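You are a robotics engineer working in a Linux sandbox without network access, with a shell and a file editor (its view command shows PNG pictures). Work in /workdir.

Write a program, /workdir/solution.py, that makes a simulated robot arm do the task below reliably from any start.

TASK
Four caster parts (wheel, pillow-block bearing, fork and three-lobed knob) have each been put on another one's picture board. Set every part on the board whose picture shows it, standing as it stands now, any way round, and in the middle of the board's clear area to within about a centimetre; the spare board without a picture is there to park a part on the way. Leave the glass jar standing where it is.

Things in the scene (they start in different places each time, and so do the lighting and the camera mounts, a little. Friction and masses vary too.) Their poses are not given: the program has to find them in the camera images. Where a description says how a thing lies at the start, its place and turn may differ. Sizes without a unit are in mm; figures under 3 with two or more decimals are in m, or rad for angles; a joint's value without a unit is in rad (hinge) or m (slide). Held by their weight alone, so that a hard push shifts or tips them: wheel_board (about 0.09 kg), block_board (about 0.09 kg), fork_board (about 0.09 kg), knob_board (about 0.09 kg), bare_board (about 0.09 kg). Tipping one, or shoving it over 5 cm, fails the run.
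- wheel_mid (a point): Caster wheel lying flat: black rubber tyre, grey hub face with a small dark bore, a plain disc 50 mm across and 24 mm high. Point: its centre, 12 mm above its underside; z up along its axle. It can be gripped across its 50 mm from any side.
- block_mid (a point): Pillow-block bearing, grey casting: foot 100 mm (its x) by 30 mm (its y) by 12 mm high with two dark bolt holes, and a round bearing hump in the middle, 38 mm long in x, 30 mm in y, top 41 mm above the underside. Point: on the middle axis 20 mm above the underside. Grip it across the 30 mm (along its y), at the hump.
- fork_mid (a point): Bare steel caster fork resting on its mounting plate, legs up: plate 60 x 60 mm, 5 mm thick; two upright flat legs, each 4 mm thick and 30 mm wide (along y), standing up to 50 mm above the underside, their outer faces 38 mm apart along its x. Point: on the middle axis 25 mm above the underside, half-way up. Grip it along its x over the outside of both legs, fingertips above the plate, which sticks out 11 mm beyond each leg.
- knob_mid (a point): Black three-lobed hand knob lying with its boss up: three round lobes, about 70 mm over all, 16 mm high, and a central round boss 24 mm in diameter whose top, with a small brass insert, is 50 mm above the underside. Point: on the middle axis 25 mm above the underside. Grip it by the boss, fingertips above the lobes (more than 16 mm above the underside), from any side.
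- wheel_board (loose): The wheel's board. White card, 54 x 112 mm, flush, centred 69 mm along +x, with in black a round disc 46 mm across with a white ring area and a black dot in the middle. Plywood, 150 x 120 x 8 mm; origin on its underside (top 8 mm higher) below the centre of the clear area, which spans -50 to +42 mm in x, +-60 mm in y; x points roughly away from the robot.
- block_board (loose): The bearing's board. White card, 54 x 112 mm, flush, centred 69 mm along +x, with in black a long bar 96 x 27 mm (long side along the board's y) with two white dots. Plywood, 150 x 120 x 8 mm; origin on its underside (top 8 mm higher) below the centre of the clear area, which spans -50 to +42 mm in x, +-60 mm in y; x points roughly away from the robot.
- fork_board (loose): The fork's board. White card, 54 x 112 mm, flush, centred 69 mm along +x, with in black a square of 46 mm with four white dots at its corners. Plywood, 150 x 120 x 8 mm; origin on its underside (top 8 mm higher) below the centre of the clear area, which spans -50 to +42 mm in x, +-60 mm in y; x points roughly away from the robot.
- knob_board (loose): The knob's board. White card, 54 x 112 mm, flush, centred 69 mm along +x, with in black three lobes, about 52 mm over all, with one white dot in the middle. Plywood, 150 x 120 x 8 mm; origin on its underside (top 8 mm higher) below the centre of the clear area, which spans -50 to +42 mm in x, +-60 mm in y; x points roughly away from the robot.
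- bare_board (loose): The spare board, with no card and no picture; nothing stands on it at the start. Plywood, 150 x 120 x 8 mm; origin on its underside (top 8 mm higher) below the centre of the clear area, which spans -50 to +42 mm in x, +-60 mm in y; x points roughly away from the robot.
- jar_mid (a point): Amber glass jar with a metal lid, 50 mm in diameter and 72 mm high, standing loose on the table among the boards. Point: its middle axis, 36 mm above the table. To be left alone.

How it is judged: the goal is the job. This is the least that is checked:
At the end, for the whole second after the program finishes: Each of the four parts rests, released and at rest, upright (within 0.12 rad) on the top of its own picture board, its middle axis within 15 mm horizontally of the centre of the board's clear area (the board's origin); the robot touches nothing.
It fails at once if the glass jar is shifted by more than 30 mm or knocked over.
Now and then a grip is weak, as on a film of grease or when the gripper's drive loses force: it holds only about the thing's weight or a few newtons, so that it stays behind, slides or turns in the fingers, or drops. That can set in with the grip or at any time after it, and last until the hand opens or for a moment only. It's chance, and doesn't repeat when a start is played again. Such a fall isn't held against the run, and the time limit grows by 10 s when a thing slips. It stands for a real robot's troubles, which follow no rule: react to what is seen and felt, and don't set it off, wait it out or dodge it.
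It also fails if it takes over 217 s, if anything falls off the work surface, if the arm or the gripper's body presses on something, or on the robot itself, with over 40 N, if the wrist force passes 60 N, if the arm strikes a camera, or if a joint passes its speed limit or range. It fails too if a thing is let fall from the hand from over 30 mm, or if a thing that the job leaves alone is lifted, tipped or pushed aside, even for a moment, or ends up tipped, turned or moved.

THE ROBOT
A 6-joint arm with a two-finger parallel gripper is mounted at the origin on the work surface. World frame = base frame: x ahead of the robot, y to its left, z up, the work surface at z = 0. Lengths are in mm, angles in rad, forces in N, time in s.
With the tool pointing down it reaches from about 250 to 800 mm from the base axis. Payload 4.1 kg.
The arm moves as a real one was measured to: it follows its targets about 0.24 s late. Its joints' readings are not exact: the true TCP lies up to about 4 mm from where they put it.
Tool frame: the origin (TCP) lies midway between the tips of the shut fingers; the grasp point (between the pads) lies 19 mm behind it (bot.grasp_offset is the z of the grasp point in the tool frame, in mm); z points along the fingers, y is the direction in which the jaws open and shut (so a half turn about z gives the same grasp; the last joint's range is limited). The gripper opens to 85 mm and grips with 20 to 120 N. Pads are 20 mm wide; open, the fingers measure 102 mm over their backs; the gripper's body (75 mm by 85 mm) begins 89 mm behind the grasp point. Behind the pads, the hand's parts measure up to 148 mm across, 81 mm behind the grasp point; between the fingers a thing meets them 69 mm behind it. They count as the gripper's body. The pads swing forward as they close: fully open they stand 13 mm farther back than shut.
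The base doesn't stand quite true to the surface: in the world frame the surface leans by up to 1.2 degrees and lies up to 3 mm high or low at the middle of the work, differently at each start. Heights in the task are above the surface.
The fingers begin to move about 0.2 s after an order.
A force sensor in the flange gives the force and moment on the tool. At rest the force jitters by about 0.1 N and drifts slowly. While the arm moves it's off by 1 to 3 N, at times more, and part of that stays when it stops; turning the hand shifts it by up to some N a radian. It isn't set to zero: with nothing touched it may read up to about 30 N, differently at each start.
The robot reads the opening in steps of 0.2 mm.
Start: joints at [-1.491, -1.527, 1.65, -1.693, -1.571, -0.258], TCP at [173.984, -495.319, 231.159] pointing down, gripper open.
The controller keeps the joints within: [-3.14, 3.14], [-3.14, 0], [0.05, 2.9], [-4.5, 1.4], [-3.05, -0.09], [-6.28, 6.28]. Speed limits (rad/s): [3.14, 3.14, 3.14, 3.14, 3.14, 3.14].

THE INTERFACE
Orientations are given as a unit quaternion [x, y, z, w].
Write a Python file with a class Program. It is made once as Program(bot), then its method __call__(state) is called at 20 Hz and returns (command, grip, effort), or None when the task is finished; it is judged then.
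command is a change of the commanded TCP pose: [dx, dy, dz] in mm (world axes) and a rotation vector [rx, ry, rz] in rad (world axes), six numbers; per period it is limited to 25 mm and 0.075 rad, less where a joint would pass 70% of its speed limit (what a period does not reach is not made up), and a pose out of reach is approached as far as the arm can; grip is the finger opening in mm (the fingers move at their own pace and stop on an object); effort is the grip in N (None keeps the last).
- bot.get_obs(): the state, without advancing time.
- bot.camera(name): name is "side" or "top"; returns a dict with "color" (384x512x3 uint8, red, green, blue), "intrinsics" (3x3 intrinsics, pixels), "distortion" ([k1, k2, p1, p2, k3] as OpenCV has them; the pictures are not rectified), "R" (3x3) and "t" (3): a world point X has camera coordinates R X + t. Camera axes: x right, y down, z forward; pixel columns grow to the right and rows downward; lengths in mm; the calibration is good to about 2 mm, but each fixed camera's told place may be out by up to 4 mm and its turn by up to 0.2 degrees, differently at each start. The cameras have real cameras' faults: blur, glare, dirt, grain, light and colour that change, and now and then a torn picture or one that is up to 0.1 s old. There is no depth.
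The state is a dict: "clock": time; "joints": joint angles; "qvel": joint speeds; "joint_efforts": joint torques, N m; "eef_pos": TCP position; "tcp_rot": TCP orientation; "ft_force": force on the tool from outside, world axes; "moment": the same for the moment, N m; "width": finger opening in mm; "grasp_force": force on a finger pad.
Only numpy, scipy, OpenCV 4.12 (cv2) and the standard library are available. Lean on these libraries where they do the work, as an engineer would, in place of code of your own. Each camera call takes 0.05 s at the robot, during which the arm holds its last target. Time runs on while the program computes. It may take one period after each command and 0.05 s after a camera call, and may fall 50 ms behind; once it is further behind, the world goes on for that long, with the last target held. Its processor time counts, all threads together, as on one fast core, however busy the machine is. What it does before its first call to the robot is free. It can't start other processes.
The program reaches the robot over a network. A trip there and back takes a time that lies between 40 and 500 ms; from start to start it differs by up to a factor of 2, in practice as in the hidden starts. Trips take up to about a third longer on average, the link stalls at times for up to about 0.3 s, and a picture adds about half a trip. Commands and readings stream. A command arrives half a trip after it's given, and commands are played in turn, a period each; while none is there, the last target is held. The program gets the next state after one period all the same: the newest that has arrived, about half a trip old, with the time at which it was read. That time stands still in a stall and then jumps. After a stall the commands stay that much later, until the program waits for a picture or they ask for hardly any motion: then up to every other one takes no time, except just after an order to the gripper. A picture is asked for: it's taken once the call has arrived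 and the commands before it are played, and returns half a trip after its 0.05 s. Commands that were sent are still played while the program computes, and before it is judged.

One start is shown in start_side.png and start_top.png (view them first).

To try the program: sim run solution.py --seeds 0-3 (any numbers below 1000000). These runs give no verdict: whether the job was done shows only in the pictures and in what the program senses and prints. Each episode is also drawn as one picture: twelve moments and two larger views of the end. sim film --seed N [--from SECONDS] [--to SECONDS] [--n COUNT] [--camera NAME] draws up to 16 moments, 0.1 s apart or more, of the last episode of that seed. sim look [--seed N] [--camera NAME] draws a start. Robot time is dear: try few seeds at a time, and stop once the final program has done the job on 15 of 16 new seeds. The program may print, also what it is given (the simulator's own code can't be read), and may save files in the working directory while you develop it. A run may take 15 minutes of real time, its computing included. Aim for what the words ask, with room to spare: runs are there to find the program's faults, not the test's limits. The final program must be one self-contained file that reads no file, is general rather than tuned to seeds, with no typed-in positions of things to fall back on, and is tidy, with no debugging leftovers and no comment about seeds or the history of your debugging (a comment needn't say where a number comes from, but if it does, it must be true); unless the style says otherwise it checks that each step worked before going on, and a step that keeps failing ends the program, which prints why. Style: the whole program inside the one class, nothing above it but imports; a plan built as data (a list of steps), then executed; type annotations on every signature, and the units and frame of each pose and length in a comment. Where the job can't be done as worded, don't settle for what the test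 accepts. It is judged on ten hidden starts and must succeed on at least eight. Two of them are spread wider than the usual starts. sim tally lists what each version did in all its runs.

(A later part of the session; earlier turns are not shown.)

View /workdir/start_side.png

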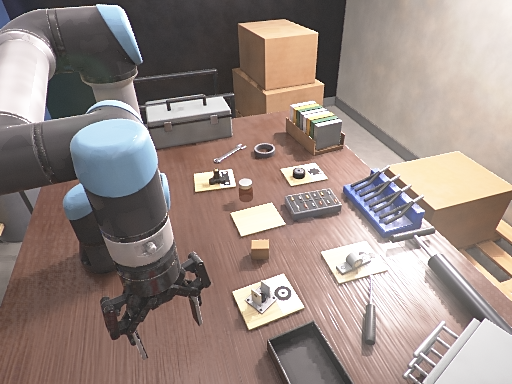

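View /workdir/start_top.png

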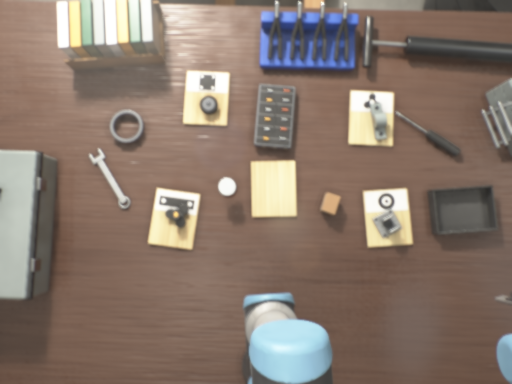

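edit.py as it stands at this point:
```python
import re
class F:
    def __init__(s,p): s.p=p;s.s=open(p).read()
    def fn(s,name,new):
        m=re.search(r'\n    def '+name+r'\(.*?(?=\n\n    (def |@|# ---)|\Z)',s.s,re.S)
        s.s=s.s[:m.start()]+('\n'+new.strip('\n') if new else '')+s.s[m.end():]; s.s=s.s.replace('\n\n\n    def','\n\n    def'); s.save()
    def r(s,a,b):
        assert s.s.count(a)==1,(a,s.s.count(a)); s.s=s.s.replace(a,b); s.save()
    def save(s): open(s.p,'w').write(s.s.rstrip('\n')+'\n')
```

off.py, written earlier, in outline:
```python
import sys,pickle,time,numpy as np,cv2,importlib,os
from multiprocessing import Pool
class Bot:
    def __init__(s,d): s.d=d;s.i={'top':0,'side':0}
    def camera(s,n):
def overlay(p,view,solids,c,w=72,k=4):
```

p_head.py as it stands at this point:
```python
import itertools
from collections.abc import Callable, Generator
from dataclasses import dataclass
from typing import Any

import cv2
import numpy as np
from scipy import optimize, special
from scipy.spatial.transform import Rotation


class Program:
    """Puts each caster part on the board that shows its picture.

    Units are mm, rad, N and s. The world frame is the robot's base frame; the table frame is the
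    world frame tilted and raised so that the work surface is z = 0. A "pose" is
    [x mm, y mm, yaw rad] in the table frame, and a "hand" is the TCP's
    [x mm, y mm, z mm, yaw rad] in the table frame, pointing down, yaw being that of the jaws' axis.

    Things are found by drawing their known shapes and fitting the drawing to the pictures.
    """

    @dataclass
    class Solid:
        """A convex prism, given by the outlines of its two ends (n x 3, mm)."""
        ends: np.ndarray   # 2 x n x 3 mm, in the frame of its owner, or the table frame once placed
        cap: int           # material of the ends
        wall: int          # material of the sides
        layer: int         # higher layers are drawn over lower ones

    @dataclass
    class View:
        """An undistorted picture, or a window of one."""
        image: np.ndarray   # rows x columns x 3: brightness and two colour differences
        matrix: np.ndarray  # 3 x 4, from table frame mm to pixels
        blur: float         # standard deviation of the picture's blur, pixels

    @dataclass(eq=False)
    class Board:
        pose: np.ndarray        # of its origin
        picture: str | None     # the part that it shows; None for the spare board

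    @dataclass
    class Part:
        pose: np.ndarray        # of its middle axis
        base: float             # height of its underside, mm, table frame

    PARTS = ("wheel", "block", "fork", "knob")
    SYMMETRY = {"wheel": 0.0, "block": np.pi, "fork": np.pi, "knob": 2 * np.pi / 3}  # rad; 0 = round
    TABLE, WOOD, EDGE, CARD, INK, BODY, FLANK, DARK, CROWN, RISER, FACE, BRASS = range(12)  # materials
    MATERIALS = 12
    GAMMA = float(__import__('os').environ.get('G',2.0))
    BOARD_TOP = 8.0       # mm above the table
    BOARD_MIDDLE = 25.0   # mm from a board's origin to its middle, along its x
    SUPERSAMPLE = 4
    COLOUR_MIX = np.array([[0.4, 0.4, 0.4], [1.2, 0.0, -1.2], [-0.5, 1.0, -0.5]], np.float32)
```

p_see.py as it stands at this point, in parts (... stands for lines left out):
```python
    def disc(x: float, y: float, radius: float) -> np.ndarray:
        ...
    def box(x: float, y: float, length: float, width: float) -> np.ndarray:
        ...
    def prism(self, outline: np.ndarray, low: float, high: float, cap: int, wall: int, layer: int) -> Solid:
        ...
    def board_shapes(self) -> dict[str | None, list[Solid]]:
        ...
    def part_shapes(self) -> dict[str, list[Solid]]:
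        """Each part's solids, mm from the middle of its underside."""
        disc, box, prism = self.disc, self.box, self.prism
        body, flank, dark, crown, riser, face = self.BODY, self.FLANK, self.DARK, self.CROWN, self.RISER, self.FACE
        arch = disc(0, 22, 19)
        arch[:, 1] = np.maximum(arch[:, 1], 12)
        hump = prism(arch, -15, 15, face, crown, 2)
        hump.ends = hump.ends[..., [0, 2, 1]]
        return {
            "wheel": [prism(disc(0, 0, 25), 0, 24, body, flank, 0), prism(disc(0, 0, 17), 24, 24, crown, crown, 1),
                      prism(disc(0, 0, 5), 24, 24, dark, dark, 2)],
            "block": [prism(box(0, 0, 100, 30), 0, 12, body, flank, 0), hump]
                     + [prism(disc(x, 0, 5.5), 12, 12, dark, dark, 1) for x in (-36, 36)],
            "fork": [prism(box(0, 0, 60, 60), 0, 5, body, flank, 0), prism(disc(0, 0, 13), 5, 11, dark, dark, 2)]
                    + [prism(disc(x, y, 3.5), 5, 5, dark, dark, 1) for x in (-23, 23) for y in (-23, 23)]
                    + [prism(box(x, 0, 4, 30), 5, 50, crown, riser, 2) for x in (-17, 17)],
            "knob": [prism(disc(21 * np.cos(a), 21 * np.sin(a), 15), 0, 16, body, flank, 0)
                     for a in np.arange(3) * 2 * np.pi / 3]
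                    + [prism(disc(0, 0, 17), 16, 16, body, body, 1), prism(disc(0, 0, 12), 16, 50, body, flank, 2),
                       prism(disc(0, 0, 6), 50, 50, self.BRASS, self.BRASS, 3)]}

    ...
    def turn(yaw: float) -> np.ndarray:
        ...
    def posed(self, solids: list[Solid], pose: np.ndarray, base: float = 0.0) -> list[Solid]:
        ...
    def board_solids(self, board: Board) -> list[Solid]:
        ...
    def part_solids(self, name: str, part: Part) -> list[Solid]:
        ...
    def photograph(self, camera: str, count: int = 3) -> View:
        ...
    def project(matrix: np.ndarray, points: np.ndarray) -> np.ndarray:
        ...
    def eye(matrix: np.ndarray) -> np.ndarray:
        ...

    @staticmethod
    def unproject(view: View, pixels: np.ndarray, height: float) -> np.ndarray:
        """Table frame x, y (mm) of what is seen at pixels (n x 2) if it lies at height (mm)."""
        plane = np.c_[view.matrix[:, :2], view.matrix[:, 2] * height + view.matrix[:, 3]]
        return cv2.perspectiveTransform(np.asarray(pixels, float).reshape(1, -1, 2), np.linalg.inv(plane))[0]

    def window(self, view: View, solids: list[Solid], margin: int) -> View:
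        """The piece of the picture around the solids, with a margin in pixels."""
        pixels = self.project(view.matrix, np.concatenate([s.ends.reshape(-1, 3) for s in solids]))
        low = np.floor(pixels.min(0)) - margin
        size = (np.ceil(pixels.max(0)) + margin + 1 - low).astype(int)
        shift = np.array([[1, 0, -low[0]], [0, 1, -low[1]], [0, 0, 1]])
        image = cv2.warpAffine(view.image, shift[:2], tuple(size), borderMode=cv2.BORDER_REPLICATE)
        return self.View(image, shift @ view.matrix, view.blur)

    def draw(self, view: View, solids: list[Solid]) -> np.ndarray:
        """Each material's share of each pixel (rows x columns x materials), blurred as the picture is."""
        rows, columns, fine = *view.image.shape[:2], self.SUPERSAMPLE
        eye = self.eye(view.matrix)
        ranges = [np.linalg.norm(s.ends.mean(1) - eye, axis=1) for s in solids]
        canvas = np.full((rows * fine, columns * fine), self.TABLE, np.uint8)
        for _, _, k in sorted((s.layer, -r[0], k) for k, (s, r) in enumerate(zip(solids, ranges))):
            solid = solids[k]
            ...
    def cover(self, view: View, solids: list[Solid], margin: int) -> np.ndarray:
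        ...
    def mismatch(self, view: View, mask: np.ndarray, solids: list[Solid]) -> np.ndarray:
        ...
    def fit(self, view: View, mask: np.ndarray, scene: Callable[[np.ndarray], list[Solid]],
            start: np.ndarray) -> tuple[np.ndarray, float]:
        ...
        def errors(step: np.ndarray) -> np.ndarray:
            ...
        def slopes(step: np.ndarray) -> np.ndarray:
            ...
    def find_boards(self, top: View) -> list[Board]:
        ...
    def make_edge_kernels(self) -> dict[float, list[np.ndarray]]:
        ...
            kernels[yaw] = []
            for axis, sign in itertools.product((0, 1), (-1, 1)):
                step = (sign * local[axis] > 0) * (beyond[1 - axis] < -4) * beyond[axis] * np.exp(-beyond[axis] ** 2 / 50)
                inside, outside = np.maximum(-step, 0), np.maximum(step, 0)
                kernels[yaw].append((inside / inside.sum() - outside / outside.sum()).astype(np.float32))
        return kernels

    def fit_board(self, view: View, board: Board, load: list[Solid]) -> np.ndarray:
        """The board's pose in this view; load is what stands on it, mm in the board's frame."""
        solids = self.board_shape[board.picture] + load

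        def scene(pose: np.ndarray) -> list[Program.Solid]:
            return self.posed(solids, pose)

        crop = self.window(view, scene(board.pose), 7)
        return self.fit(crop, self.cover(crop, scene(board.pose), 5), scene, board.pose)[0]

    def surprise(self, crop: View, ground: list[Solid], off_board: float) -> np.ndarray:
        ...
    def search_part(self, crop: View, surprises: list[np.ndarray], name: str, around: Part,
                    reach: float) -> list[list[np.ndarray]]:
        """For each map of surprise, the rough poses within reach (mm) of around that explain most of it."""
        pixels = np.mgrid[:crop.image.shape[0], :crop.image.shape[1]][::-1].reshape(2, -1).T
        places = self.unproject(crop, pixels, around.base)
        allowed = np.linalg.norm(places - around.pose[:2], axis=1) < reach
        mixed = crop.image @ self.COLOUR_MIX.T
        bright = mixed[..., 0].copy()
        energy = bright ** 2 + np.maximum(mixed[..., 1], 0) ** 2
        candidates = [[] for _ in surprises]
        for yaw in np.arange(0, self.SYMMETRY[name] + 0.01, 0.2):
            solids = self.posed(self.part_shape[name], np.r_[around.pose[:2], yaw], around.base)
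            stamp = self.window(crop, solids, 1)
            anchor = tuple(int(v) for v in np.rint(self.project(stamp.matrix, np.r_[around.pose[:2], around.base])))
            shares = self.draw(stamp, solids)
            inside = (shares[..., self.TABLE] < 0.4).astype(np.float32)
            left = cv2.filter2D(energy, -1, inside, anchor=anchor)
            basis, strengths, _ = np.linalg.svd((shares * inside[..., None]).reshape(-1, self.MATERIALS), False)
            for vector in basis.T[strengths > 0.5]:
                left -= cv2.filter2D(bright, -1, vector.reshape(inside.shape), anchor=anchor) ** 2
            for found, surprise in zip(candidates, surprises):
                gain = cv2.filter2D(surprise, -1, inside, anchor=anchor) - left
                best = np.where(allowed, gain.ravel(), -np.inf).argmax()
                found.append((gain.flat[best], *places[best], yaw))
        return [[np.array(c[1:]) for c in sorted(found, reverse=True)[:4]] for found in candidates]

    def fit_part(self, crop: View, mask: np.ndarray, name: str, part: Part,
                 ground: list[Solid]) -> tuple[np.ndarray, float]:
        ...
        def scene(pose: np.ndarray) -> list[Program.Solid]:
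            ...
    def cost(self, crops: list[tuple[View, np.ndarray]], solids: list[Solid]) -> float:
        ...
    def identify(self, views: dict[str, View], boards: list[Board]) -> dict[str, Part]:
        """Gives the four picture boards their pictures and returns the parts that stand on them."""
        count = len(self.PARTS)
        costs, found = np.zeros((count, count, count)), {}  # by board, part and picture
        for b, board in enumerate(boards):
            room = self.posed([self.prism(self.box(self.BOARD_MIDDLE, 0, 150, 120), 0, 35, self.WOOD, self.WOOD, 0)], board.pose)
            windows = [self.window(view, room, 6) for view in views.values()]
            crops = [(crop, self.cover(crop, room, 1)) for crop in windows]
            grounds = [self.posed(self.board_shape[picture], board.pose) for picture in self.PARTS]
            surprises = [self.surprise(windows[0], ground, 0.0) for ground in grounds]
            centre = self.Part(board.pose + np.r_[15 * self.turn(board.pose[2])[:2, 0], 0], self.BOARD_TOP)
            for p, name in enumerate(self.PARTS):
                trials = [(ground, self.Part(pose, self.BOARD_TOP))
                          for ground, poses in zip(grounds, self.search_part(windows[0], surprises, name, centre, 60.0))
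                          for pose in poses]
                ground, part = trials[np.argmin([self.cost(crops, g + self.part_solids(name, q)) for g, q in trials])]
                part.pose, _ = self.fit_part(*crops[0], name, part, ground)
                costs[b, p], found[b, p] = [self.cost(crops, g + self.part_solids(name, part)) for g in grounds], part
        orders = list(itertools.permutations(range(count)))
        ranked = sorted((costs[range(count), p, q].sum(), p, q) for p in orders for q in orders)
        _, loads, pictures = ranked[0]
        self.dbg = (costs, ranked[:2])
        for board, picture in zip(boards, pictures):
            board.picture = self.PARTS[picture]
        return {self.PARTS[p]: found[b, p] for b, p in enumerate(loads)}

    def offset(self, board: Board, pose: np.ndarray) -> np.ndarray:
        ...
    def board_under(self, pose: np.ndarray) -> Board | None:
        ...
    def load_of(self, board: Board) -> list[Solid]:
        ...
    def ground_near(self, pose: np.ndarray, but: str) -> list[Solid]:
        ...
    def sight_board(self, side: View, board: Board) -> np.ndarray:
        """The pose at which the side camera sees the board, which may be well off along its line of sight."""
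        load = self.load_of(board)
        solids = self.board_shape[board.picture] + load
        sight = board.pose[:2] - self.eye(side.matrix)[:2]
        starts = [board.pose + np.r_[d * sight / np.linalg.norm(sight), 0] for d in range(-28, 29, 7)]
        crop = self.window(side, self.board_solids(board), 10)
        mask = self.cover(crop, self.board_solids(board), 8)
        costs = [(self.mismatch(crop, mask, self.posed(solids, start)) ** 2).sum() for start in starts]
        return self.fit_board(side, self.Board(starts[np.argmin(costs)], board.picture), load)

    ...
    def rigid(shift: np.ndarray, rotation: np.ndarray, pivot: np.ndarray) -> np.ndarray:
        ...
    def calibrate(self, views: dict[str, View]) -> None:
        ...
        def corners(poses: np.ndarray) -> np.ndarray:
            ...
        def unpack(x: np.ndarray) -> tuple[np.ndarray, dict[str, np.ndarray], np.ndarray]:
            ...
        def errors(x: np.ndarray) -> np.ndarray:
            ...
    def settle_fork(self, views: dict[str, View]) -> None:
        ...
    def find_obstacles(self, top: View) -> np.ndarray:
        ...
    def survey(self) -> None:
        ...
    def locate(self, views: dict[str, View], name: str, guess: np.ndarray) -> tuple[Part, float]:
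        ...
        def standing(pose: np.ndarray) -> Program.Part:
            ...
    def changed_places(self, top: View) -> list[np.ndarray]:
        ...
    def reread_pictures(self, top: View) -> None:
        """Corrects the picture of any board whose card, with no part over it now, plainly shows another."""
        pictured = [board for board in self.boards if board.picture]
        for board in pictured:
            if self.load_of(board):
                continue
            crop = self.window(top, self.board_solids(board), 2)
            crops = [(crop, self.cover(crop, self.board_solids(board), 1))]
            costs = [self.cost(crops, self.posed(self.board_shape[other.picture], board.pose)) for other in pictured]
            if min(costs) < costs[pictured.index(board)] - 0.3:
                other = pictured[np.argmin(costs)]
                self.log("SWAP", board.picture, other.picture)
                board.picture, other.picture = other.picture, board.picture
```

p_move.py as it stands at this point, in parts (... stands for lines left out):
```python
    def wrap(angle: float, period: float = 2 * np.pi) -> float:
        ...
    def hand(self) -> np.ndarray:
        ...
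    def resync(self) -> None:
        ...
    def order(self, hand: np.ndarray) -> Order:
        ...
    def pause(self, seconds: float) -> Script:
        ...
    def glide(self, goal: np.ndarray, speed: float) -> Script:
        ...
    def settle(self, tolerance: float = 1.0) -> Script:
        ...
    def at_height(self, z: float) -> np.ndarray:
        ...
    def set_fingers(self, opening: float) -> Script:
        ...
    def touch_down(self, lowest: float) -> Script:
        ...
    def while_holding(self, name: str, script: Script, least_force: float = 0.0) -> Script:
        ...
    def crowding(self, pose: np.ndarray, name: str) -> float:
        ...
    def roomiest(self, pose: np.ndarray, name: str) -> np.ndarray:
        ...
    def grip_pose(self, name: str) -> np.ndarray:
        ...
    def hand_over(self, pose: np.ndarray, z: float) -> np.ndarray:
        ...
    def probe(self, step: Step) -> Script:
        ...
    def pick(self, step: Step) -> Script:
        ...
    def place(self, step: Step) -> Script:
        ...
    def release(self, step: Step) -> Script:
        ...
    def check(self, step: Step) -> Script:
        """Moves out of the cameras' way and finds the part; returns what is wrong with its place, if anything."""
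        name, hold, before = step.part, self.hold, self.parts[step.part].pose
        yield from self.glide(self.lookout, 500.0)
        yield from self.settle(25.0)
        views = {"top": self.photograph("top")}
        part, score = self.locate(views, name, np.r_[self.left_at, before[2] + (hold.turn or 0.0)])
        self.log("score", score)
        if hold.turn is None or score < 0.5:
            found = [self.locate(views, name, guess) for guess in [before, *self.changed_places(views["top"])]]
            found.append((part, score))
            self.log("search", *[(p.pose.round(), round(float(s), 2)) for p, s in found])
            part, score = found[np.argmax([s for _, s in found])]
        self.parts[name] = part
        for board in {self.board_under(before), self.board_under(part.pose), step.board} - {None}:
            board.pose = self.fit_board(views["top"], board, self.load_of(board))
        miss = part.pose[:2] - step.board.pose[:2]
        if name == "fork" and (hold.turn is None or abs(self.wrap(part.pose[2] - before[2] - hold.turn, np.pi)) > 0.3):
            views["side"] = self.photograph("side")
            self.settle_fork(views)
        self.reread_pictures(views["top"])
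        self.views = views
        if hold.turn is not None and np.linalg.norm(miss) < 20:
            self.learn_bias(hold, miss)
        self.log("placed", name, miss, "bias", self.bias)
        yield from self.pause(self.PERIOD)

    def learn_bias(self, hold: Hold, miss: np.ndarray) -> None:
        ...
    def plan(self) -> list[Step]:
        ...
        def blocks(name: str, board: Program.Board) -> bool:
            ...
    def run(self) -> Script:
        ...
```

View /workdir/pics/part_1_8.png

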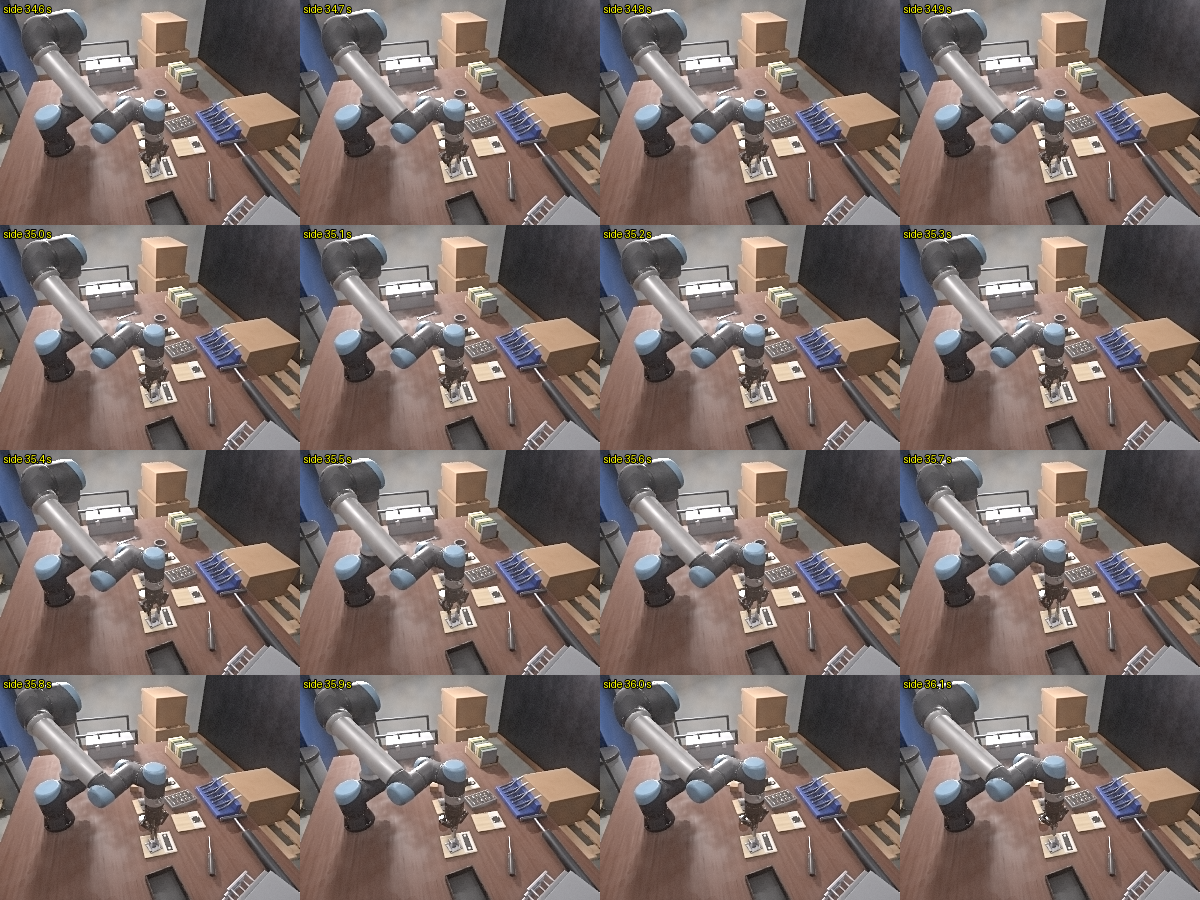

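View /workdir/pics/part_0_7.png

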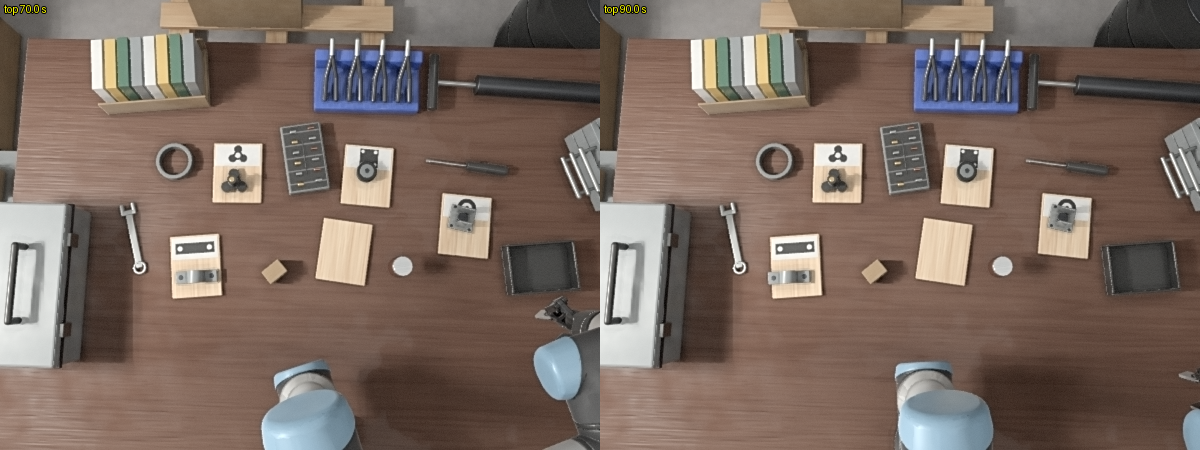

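```bash
cd /workdir; python3 - <<'E'
from edit import F
h=F('p_head.py')
h.r("TABLE, WOOD, EDGE, CARD, INK, BODY, FLANK, DARK, CROWN, RISER, FACE, BRASS = range(12)  # materials\n    MATERIALS = 12\n    GAMMA = float(__import__('os').environ.get('G',2.0))",
"MATERIALS = 14\n    TABLE, WOOD, EDGE, CARD, INK, BRASS, BODY, FLANK, DARK, CROWN, FACE, RISER, SLOPE, FOOT = range(MATERIALS)")
f=F('p_see.py')
f.r('''        arch = disc(0, 22, 19)
        arch[:, 1] = np.maximum(arch[:, 1], 12)
        hump = prism(arch, -15, 15, face, crown, 2)
        hump.ends = hump.ends[..., [0, 2, 1]]
''','''        hump = []  # in three slices, as each catches the light differently
        for left, right, material in ((-19, -7, riser), (-7, 7, crown), (7, 19, self.SLOPE)):
            xs = np.linspace(left, right, 5)
            arch = np.r_[np.c_[xs, 22 + np.sqrt(19 ** 2 - xs ** 2)], [[right, 12], [left, 12]]]
            hump.append(prism(arch, -15, 15, face, material, 2))
            hump[-1].ends = hump[-1].ends[..., [0, 2, 1]]
''')
f.r('''[prism(box(0, 0, 100, 30), 0, 12, body, flank, 0), hump]
''','''[prism(box(-25, 0, 50, 30), 0, 12, body, flank, 0), prism(box(25, 0, 50, 30), 0, 12, self.FOOT, flank, 0)]
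                     + hump
''')
f.fn('mismatch','''
    def mismatch(self, view: View, solids: list[Solid]) -> np.ndarray:
        """Picture minus drawing over the window's mask (pixels x 3), outliers and shadows damped.

        Each material gets the colour that suits the picture best, except that no part has the yellow of wood.
        Colours mix as the squares of the pixel values do, and may be brighter than the camera can show.
        """
        shares, seen = self.draw(view, solids)[view.mask], view.image[view.mask].T / 255
        clipped, slope = seen > 0.97, np.maximum(seen, 0.2) ** -2
        weight = slope
        for _ in range(3):
            weighted = shares.T * weight[:, None, :]
            colours = np.linalg.solve(weighted @ shares + 0.01 * np.eye(self.MATERIALS, dtype=np.float32),
                                      weighted @ seen[..., None] ** 2)[..., 0].clip(0.002, 4.0)
            drawn = np.sqrt(colours @ shares.T)
            misses = ((seen - np.minimum(drawn, 1)) ** 2).sum(0)
            weight = slope / np.sqrt(1 + misses / 0.12 ** 2) * np.where(clipped & (drawn > seen), np.float32(0.02), 1)
        greys = colours[:, self.BODY:]
        greys[2] = np.maximum(greys[2], 0.85 * greys[:2].max(0))
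        drawn = np.sqrt(colours @ shares.T)
        darkest = 1 - 0.45 * shares[:, self.WOOD] - 0.2 * shares[:, self.CARD]
        shade = np.where(clipped.any(0), 1, np.clip((seen / drawn).max(0), darkest, 1))
        error = (seen - 0.3 * np.minimum(drawn, 1) - 0.7 * np.minimum(drawn * shade, 1)).T @ self.COLOUR_MIX.T / 0.15
        return error / (1 + (error ** 2).sum(1, keepdims=True)) ** 0.25
''')
f.fn('window','''
    def window(self, view: View, solids: list[Solid], margin: int) -> View:
        """The piece of the picture around the solids, masked to them and a margin in pixels."""
        pixels = self.project(view.matrix, np.concatenate([s.ends.reshape(-1, 3) for s in solids]))
        low = np.floor(pixels.min(0)) - margin - 1
        size = (np.ceil(pixels.max(0)) + margin + 2 - low).astype(int)
        shift = np.array([[1, 0, -low[0]], [0, 1, -low[1]], [0, 0, 1]])
        image = cv2.warpAffine(view.image, shift[:2], tuple(size), borderMode=cv2.BORDER_REPLICATE)
        crop = self.View(image, shift @ view.matrix, view.blur)
        crop.mask = self.cover(crop, solids, margin)
        return crop
''')
h.r("        blur: float ","        blur: float XX")
import re
h.s=re.sub(r"XX(.*)\n",r"\1\n        mask: np.ndarray | None = None  # the pixels of a window that count\n",h.s);h.save()
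f.fn('fit','''
    def cost(self, crops: list[View], solids: list[Solid]) -> float:
        """The log of the mismatch, summed over the windows."""
        return sum(np.log((self.mismatch(crop, solids) ** 2).sum()) for crop in crops)

    def fit(self, crops: list[View], ground: list[Solid], shape: list[Solid], start: np.ndarray,
            base: float = 0.0) -> np.ndarray:
        """The pose near start at which the shape, at height base (mm) on the ground, best matches the windows."""
        unit = np.array([1.0, 1.0, 0.03])  # mm, mm, rad

        def errors(step: np.ndarray) -> np.ndarray:
            solids = ground + self.posed(shape, start + step * unit, base)
            return np.concatenate([self.mismatch(crop, solids).ravel() * weight
                                   for crop, weight in zip(crops, (1.0, 0.6))] + [0.05 * step])

        def slopes(step: np.ndarray) -> np.ndarray:
            return np.transpose([errors(step + d) - errors(step - d) for d in np.eye(3)]) / 2

        return start + unit * optimize.least_squares(errors, np.zeros(3), slopes, x_scale=5.0, max_nfev=7, ftol=2e-3).x
''')
i=f.s.rindex("    def cost(");f.s=f.s[:i]+f.s[i:].replace("def cost(","def oldcost(");f.fn('oldcost','');f.fn('fit_part','')
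f.fn('fit_board','''
    def fit_board(self, view: View, board: Board, load: list[Solid]) -> np.ndarray:
        """The board's pose in this view; load is what stands on it, mm in the board's frame."""
        shape = self.board_shape[board.picture] + load
        return self.fit([self.window(view, self.posed(shape, board.pose), 5)], [], shape, board.pose)
''')
f.r("stamp = self.window(crop, solids, 1)","stamp = self.window(crop, solids, 0)")
f.r('''        crop = self.window(side, self.board_solids(board), 10)
        mask = self.cover(crop, self.board_solids(board), 8)
        costs = [(self.mismatch(crop, mask, self.posed(solids, start)) ** 2).sum() for start in starts]
''','''        crop = self.window(side, self.board_solids(board), 8)
        costs = [self.cost([crop], self.posed(solids, start)) for start in starts]
''')
f.r('''            windows = [self.window(view, room, 6) for view in views.values()]
            crops = [(crop, self.cover(crop, room, 1)) for crop in windows]
''','''            crops = [self.window(view, room, 2) for view in views.values()]
''')
f.s=f.s.replace("windows[0]","crops[0]")
f.r("part.pose, _ = self.fit_part(*crops[0], name, part, ground)","part.pose = self.fit(crops[:1], ground, self.part_shape[name], part.pose, part.base)")
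f.fn('settle_fork','''
    def refine(self, views: dict[str, View], name: str, part: Part) -> Part:
        """The part fitted in both views; the fork, which from above hides a quarter turn, is tried both ways."""
        ground, shape = self.ground_near(part.pose, name), self.part_shape[name]
        starts = [part.pose + [0, 0, turn] for turn in ((0, np.pi / 2) if name == "fork" else (0,))]
        room = [solid for start in starts for solid in self.posed(shape, start, part.base)]
        crops = [self.window(view, room, 4) for view in views.values()]
        poses = [self.fit(crops, ground, shape, start, part.base) for start in starts]
        costs = [self.cost(crops, ground + self.posed(shape, pose, part.base)) for pose in poses]
        if name == "fork": self.dbg3 = np.array([costs])
        return self.Part(poses[np.argmin(costs)], part.base)
''')
f.r("        self.settle_fork(views)\n","        self.rough = dict(self.parts)\n        self.parts = {name: self.refine(views, name, part) for name, part in self.parts.items()}\n")
f.fn('locate','''
    def changes(self, top: View, name: str) -> np.ndarray:
        """Per pixel, from 0 to 1, how plainly it differs from the last look with the named part taken away."""
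        old, part = self.views["top"], self.parts[name]
        ratio = np.log(cv2.GaussianBlur(top.image + 25, (0, 0), 0.8) / cv2.GaussianBlur(old.image + 25, (0, 0), 0.8))
        drift = cv2.medianBlur(np.clip(128 + 200 * ratio, 0, 255).astype(np.uint8), 71) / np.float32(200) - 0.64
        change = np.linalg.norm((ratio - drift) @ self.COLOUR_MIX.T, axis=2) / 0.2
        was = self.cover(top, self.part_solids(name, part), 7)
        crop = self.window(top, self.part_solids(name, part), 14)
        shift = (top.matrix @ np.linalg.pinv(crop.matrix))[:2]
        unexplained = np.sqrt(self.surprise(crop, self.ground_near(part.pose, name), 1.0)) / 35
        change[was] = cv2.warpAffine(unexplained, shift, was.shape[::-1])[was]
        return np.clip(change - 0.3, 0, 1)

    def locate(self, views: dict[str, View], change: np.ndarray, name: str, guess: np.ndarray,
               reach: float) -> tuple[Part, float]:
        """The part, sought within reach (mm) of the guessed pose, and the mean change under it."""
        def standing(pose: np.ndarray) -> Program.Part:
            return self.Part(pose, self.BOARD_TOP if self.board_under(pose) else 0.0)

        top, ground = views["top"], self.ground_near(guess, name)
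        room = self.posed([self.prism(self.disc(0, 0, reach + 50), 0, 35, self.WOOD, self.WOOD, 0)], guess)
        crops = [self.window(view, room, 1) for view in views.values()]
        fresh = cv2.dilate(self.window(self.View(change, top.matrix, top.blur), room, 1).image, None)
        surprise = self.surprise(crops[0], ground, 1.0) * fresh
        trials = [standing(pose) for pose in [guess, *self.search_part(crops[0], [surprise], name, standing(guess), reach)[0]]]
        costs = [self.cost(crops, ground + self.part_solids(name, trial)) for trial in trials]
        part = self.refine(views, name, trials[np.argmin(costs)])
        under = self.window(self.View(change, top.matrix, top.blur), self.part_solids(name, part), 0)
        return standing(part.pose), under.image[under.mask].mean()
''')
f.fn('changed_places','''
    def changed_places(self, top: View, change: np.ndarray) -> list[np.ndarray]:
        """Poses of up to three part-sized spots of change in the area of work."""
        score = cv2.GaussianBlur(change, (0, 0), 6)
        pixels = np.argwhere((score == cv2.dilate(score, np.ones((25, 25), np.uint8))) & (score > 0.25))
        pixels = pixels[np.argsort(-score[tuple(pixels.T)]), ::-1]
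        return [np.r_[place, 0] for pixel in pixels for place in self.unproject(top, pixel, 20.0) if self.in_area(place)][:3]

    def in_area(self, place: np.ndarray) -> bool:
        """Whether a place (mm, table frame) is within reach and among or near the boards."""
        origins = np.array([board.pose[:2] for board in self.boards])
        low, high = origins.min(0) - [220, 130], origins.max(0) + 130
        return 260 < np.hypot(*place[:2]) < 790 and bool(np.all((low < place[:2]) & (place[:2] < high)))
''')
f.r('''            crop = self.window(top, self.board_solids(board), 2)
            crops = [(crop, self.cover(crop, self.board_solids(board), 1))]
''','''            crops = [self.window(top, self.board_solids(board), 1)]
''')
E
cat p_head.py p_init.py p_see.py p_move.py > per.py
python3 - <<'E'
s=open('/workdir/off.py').read()
s=s.replace("    r=[]\n","    txt+=' mv '+str(np.array([np.linalg.norm(p.rough[n].pose[:2]-p.parts[n].pose[:2]) for n in p.PARTS]))\n    r=[]\n")
open('/workdir/off.py','w').write(s)
E
OMP_NUM_THREADS=1 python3 off.py 0 48 | sed 's/tab.*mv//'
```

```text
0 t5.1 f>b w>k b>f k>w margin 1.10 fork [0.55] yaw 13 cal 3.5  [0.59 0.92 1.02 0.  ]
1 t5.2 f>b b>k w>f k>w margin 0.60 fork [0.77] yaw 85 cal 7.4  [0.41 0.15 0.37 0.  ]
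2 t5.1 b>k f>b k>w w>f margin 0.44 fork [0.73] yaw 16 cal 5.6  [1.15 0.01 1.95 1.13]
3 t5.0 b>k f>w w>f k>b margin 0.74 fork [0.91] yaw 50 cal 7.3  [0.64 0.82 0.17 0.67]
4 t5.1 b>k f>w k>b w>f margin 0.93 fork [0.37] yaw 33 cal 5.1  [0.69 1.38 0.75 0.52]
5 t5.1 b>f f>b w>k k>w margin 0.51 fork [0.54] yaw -11 cal 4.5  [0.25 0.27 0.14 0.43]
6 t5.0 f>w w>f b>k k>b margin 0.77 fork [0.34] yaw -74 cal 4.2  [0.43 2.42 0.42 0.  ]
7 t5.2 f>w b>k w>f k>b margin 0.82 fork [0.9] yaw -8 cal 4.0  [0.2  0.   0.34 0.35]
8 t5.0 f>b b>f k>w w>k margin 0.81 fork [0.83] yaw 14 cal 6.6  [0.81 1.81 1.49 0.28]
9 t5.1 b>f f>w w>k k>b margin 0.29 fork [0.73] yaw -21 cal 3.9  [0.61 3.63 1.01 0.61]
10 t5.1 f>w b>k w>f k>b margin 0.70 fork [0.66] yaw 22 cal 3.8  [0.51 0.56 0.92 0.45]
11 t4.8 b>k f>w k>b w>f margin 0.28 fork [0.66] yaw -72 cal 1.6  [0.13 1.36 0.74 0.08]
12 t5.1 f>w b>k w>f k>b margin 0.86 fork [1.1] yaw -58 cal 9.1  [1.07 0.15 0.52 0.17]
13 t5.2 b>f f>w w>k k>b margin 1.01 fork [0.98] yaw -1 cal 2.2  [0.6  1.22 0.17 0.68]
14 t5.3 b>f f>w w>k k>b margin 0.37 fork [1.26] yaw 61 cal 5.6  [0.27 1.35 0.41 0.11]
15 t5.0 f>b b>f w>k k>w margin 0.55 fork [0.72] yaw -6 cal 4.7  [0.39 0.54 0.36 0.31]
16 t5.3 f>b b>f w>k k>w margin 0.49 fork [1.19] yaw 60 cal 3.1  [0.41 1.47 0.04 0.3 ]
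17 t5.3 b>k k>w f>b w>f margin 0.65 fork [0.42] yaw -69 cal 8.5  [0.2  0.   0.32 0.  ]
18 t5.1 b>k w>f f>b k>w margin 0.38 fork [0.21] yaw -19 cal 3.5  [0.37 2.18 0.11 0.3 ]
19 t5.2 b>f k>b w>k f>w margin 0.41 fork [0.45] yaw -45 cal 7.9  [0.56 0.91 4.15 0.14]
20 t5.2 f>b w>k b>f k>w margin 0.70 fork [0.79] yaw 42 cal 6.6  [0.98 0.63 0.18 0.01]
21 t5.5 b>f f>w w>k k>b margin 0.95 fork [0.66] yaw -13 cal 4.9  [0.22 0.47 0.   0.  ]
22 t5.6 f>w b>k w>f k>b margin 0.74 fork [0.82] yaw -14 cal 5.4  [0.28 0.36 1.22 0.01]
23 t5.2 b>k w>f f>b k>w margin 0.52 fork [0.52] yaw -6 cal 7.9  [0.77 1.11 0.56 0.67]
24 t5.2 b>f f>w w>k k>b margin 1.10 fork [0.98] yaw -38 cal 11.2  [0.45 1.07 0.2  0.58]
25 t5.3 f>w b>f w>k k>b margin 0.52 fork [0.32] yaw -17 cal 4.5  [0.74 1.09 1.24 0.47]
26 t5.4 f>w b>k w>f k>b margin 0.79 fork [0.26] yaw -9 cal 7.8  [0.65 0.35 0.1  0.02]
27 t5.1 f>b w>k b>f k>w margin 1.43 fork [0.46] yaw -4 cal 5.1  [0.   0.25 0.67 0.38]
28 t5.5 f>w w>k k>b b>f margin 1.03 fork [0.73] yaw -73 cal 2.4  [0.47 0.87 0.01 0.18]
29 t5.1 f>w w>k b>f k>b margin 0.76 fork [1.48] yaw -79 cal 5.3  [0.25 0.58 0.23 0.59]
30 t5.5 b>k f>b w>f k>w margin 0.73 fork [0.49] yaw 89 cal 3.3  [0.61 1.06 0.22 0.  ]
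31 t5.1 f>b b>f w>k k>w margin 0.57 fork [0.83] yaw -75 cal 9.6  [0.29 0.83 0.29 0.19]
32 t5.3 w>f f>w k>b b>k margin 0.38 fork [1.05] yaw -11 cal 4.4  [1.71 1.03 0.68 0.36]
33 t5.3 b>f w>k k>w f>b margin 1.27 fork [0.88] yaw 70 cal 3.2  [0.38 1.19 0.07 0.6 ]
34 t5.3 b>f f>w k>b w>k margin 0.44 fork [0.4] yaw -45 cal 5.2  [0.02 1.42 0.11 0.7 ]
35 t5.4 w>k f>w b>f k>b margin 0.78 fork [0.8] yaw 5 cal 4.7  [0.09 0.58 0.   0.  ]
36 t5.4 b>f f>b w>k k>w margin 0.61 fork [0.69] yaw 2 cal 4.5  [0.44 0.8  0.35 0.58]
37 t5.5 b>k f>w w>f k>b margin 0.57 fork [1.42] yaw -47 cal 7.9  [0.71 1.41 0.48 0.42]
38 t5.5 b>k f>b w>f k>w margin 0.44 fork [0.67] yaw -89 cal 5.7  [0.49 0.72 0.01 0.69]
39 t5.2 b>f w>k f>w k>b margin 0.60 fork [1.24] yaw 3 cal 5.8  [1.36 0.84 0.16 0.2 ]
40 t5.4 b>f w>k f>b k>w margin 1.47 fork [0.64] yaw 3 cal 6.6  [0.46 0.01 0.   0.61]
41 t5.6 f>b b>f w>k k>w margin 1.07 fork [0.8] yaw -8 cal 5.8  [0.63 0.92 0.4  0.58]
42 t5.4 f>w b>k k>b w>f margin 0.88 fork [1.02] yaw -34 cal 4.4  [0.34 0.26 1.03 0.02]
43 t5.8 b>k w>f f>w k>b margin 0.81 fork [1.32] yaw 59 cal 4.5  [0.23 0.92 0.21 1.09]
44 t5.7 b>k w>f f>w k>b margin 0.54 fork [0.94] yaw 86 cal 4.3  [1.2  1.1  0.19 0.38]
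45 t5.8 b>f w>k f>b k>w margin 0.47 fork [0.57] yaw 6 cal 6.6  [0.46 1.08 0.18 0.02]
46 t5.6 b>k f>b k>w w>f margin 0.89 fork [0.4] yaw -1 cal 31.4  [0.97 2.02 0.73 0.02]
47 t5.8 b>k f>b w>f k>w margin 0.82 fork [0.76] yaw -1 cal 10.0  [0.38 1.03 0.54 0.52]
```

```bash
cd /workdir; cat > sel.py <<'E'
from off import *
R=Pool(4).map(one,map(int,sys.argv[1:]));cv2.imwrite('o.png',np.vstack([r for _,r in R])[...,::-1])
E
cat > loc.py <<'E'
from off import *
class RB:
    def __init__(s,pics): s.p=list(pics)
    def camera(s,n):
        assert s.p[0][1]==n; return s.p.pop(0)[2]
rows=[]
for seed in (0,1):
    tr,pics=pickle.load(open(f'runs/s{seed}.pkl','rb'));b=RB(pics);p=Program(b);p.survey()
    H={x.picture:x for x in p.boards}
    seq={0:[('block',None),('fork','fork'),('block','block'),('wheel',None),('knob','knob'),('wheel','wheel')],1:[('block',None),('knob','knob'),('wheel','wheel'),('fork','fork'),('block','block')]}[seed]
    r=[]
    for n,h in seq:
        v={'top':p.photograph('top')};t=time.time();ch=p.changes(v['top'],n)
        res=[p.locate(v,ch,n,g,40.) for g in [H[h].pose,p.parts[n].pose]+p.changed_places(v['top'],ch)]
        print(n,round(time.time()-t,1),res[0][0].pose[:2]-H[h].pose[:2],[(q.pose[:2].round(),round(float(s),2)) for q,s in res])
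        r.append((ch*255).astype(np.uint8)[20:300,40:470])
        p.parts[n]=res[0][0];p.views=v
    rows+=r
rows.append(rows[0]*0)
cv2.imwrite('o1.png',np.vstack([np.hstack(rows[k:k+4]) for k in(0,4,8)]))
E
export OMP_NUM_THREADS=1; python3 sel.py 9 11 15 18 19 46 45; python3 loc.py
```

View /workdir/o.png

View /workdir/o1.png

```text
block 0.9 [-0.17 -3.18] [(array([677., 241.]), 0.96), (array([ 500., -281.]), 0.11), (array([677., 241.]), 0.97), (array([ 499., -324.]), 0.01)]
fork 0.6 [2.43 6.96] [(array([ 447., -270.]), 1.0), (array([472., 272.]), 0.12), (array([ 447., -270.]), 1.0)]
block 0.6 [-0.82 -2.68] [(array([442., 288.]), 0.97), (array([677., 206.]), 0.01), (array([442., 288.]), 0.97)]
wheel 0.3 [-0.51 -0.15] [(array([676., 244.]), 1.0), (array([475.,  14.]), 0.02), (array([676., 244.]), 1.0), (array([475., -14.]), 0.02)]
knob 0.4 [0.08 0.02] [(array([449.,  19.]), 1.0), (array([ 690., -174.]), 0.17), (array([449.,  19.]), 1.0), (array([ 691., -173.]), 0.17)]
wheel 0.2 [-0.26  1.58] [(array([ 640., -185.]), 1.0), (array([654., 213.]), 0.04), (array([ 640., -185.]), 1.0)]
block 0.6 [-3.72  6.68] [(array([ 622., -166.]), 1.0), (array([579.,  26.]), 0.02), (array([ 622., -166.]), 1.0)]
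knob 0.5 [-1.6  -0.29] [(array([546., -10.]), 1.0), (array([ 410., -203.]), 0.01), (array([546., -10.]), 1.0), (array([ 313., -273.]), 0.1)]
wheel 0.2 [1.45 0.24] [(array([ 389., -236.]), 1.0), (array([693., 308.]), 0.03), (array([ 389., -237.]), 1.0)]
fork 0.6 [ 0.52 -1.5 ] [(array([657., 274.]), 0.99), (array([414., 286.]), 0.07), (array([657., 274.]), 0.99)]
block 0.9 [-1.84 -1.44] [(array([386., 265.]), 1.0), (array([ 635., -138.]), 0.04), (array([386., 265.]), 1.0), (array([ 534., -190.]), 0.02)]
```

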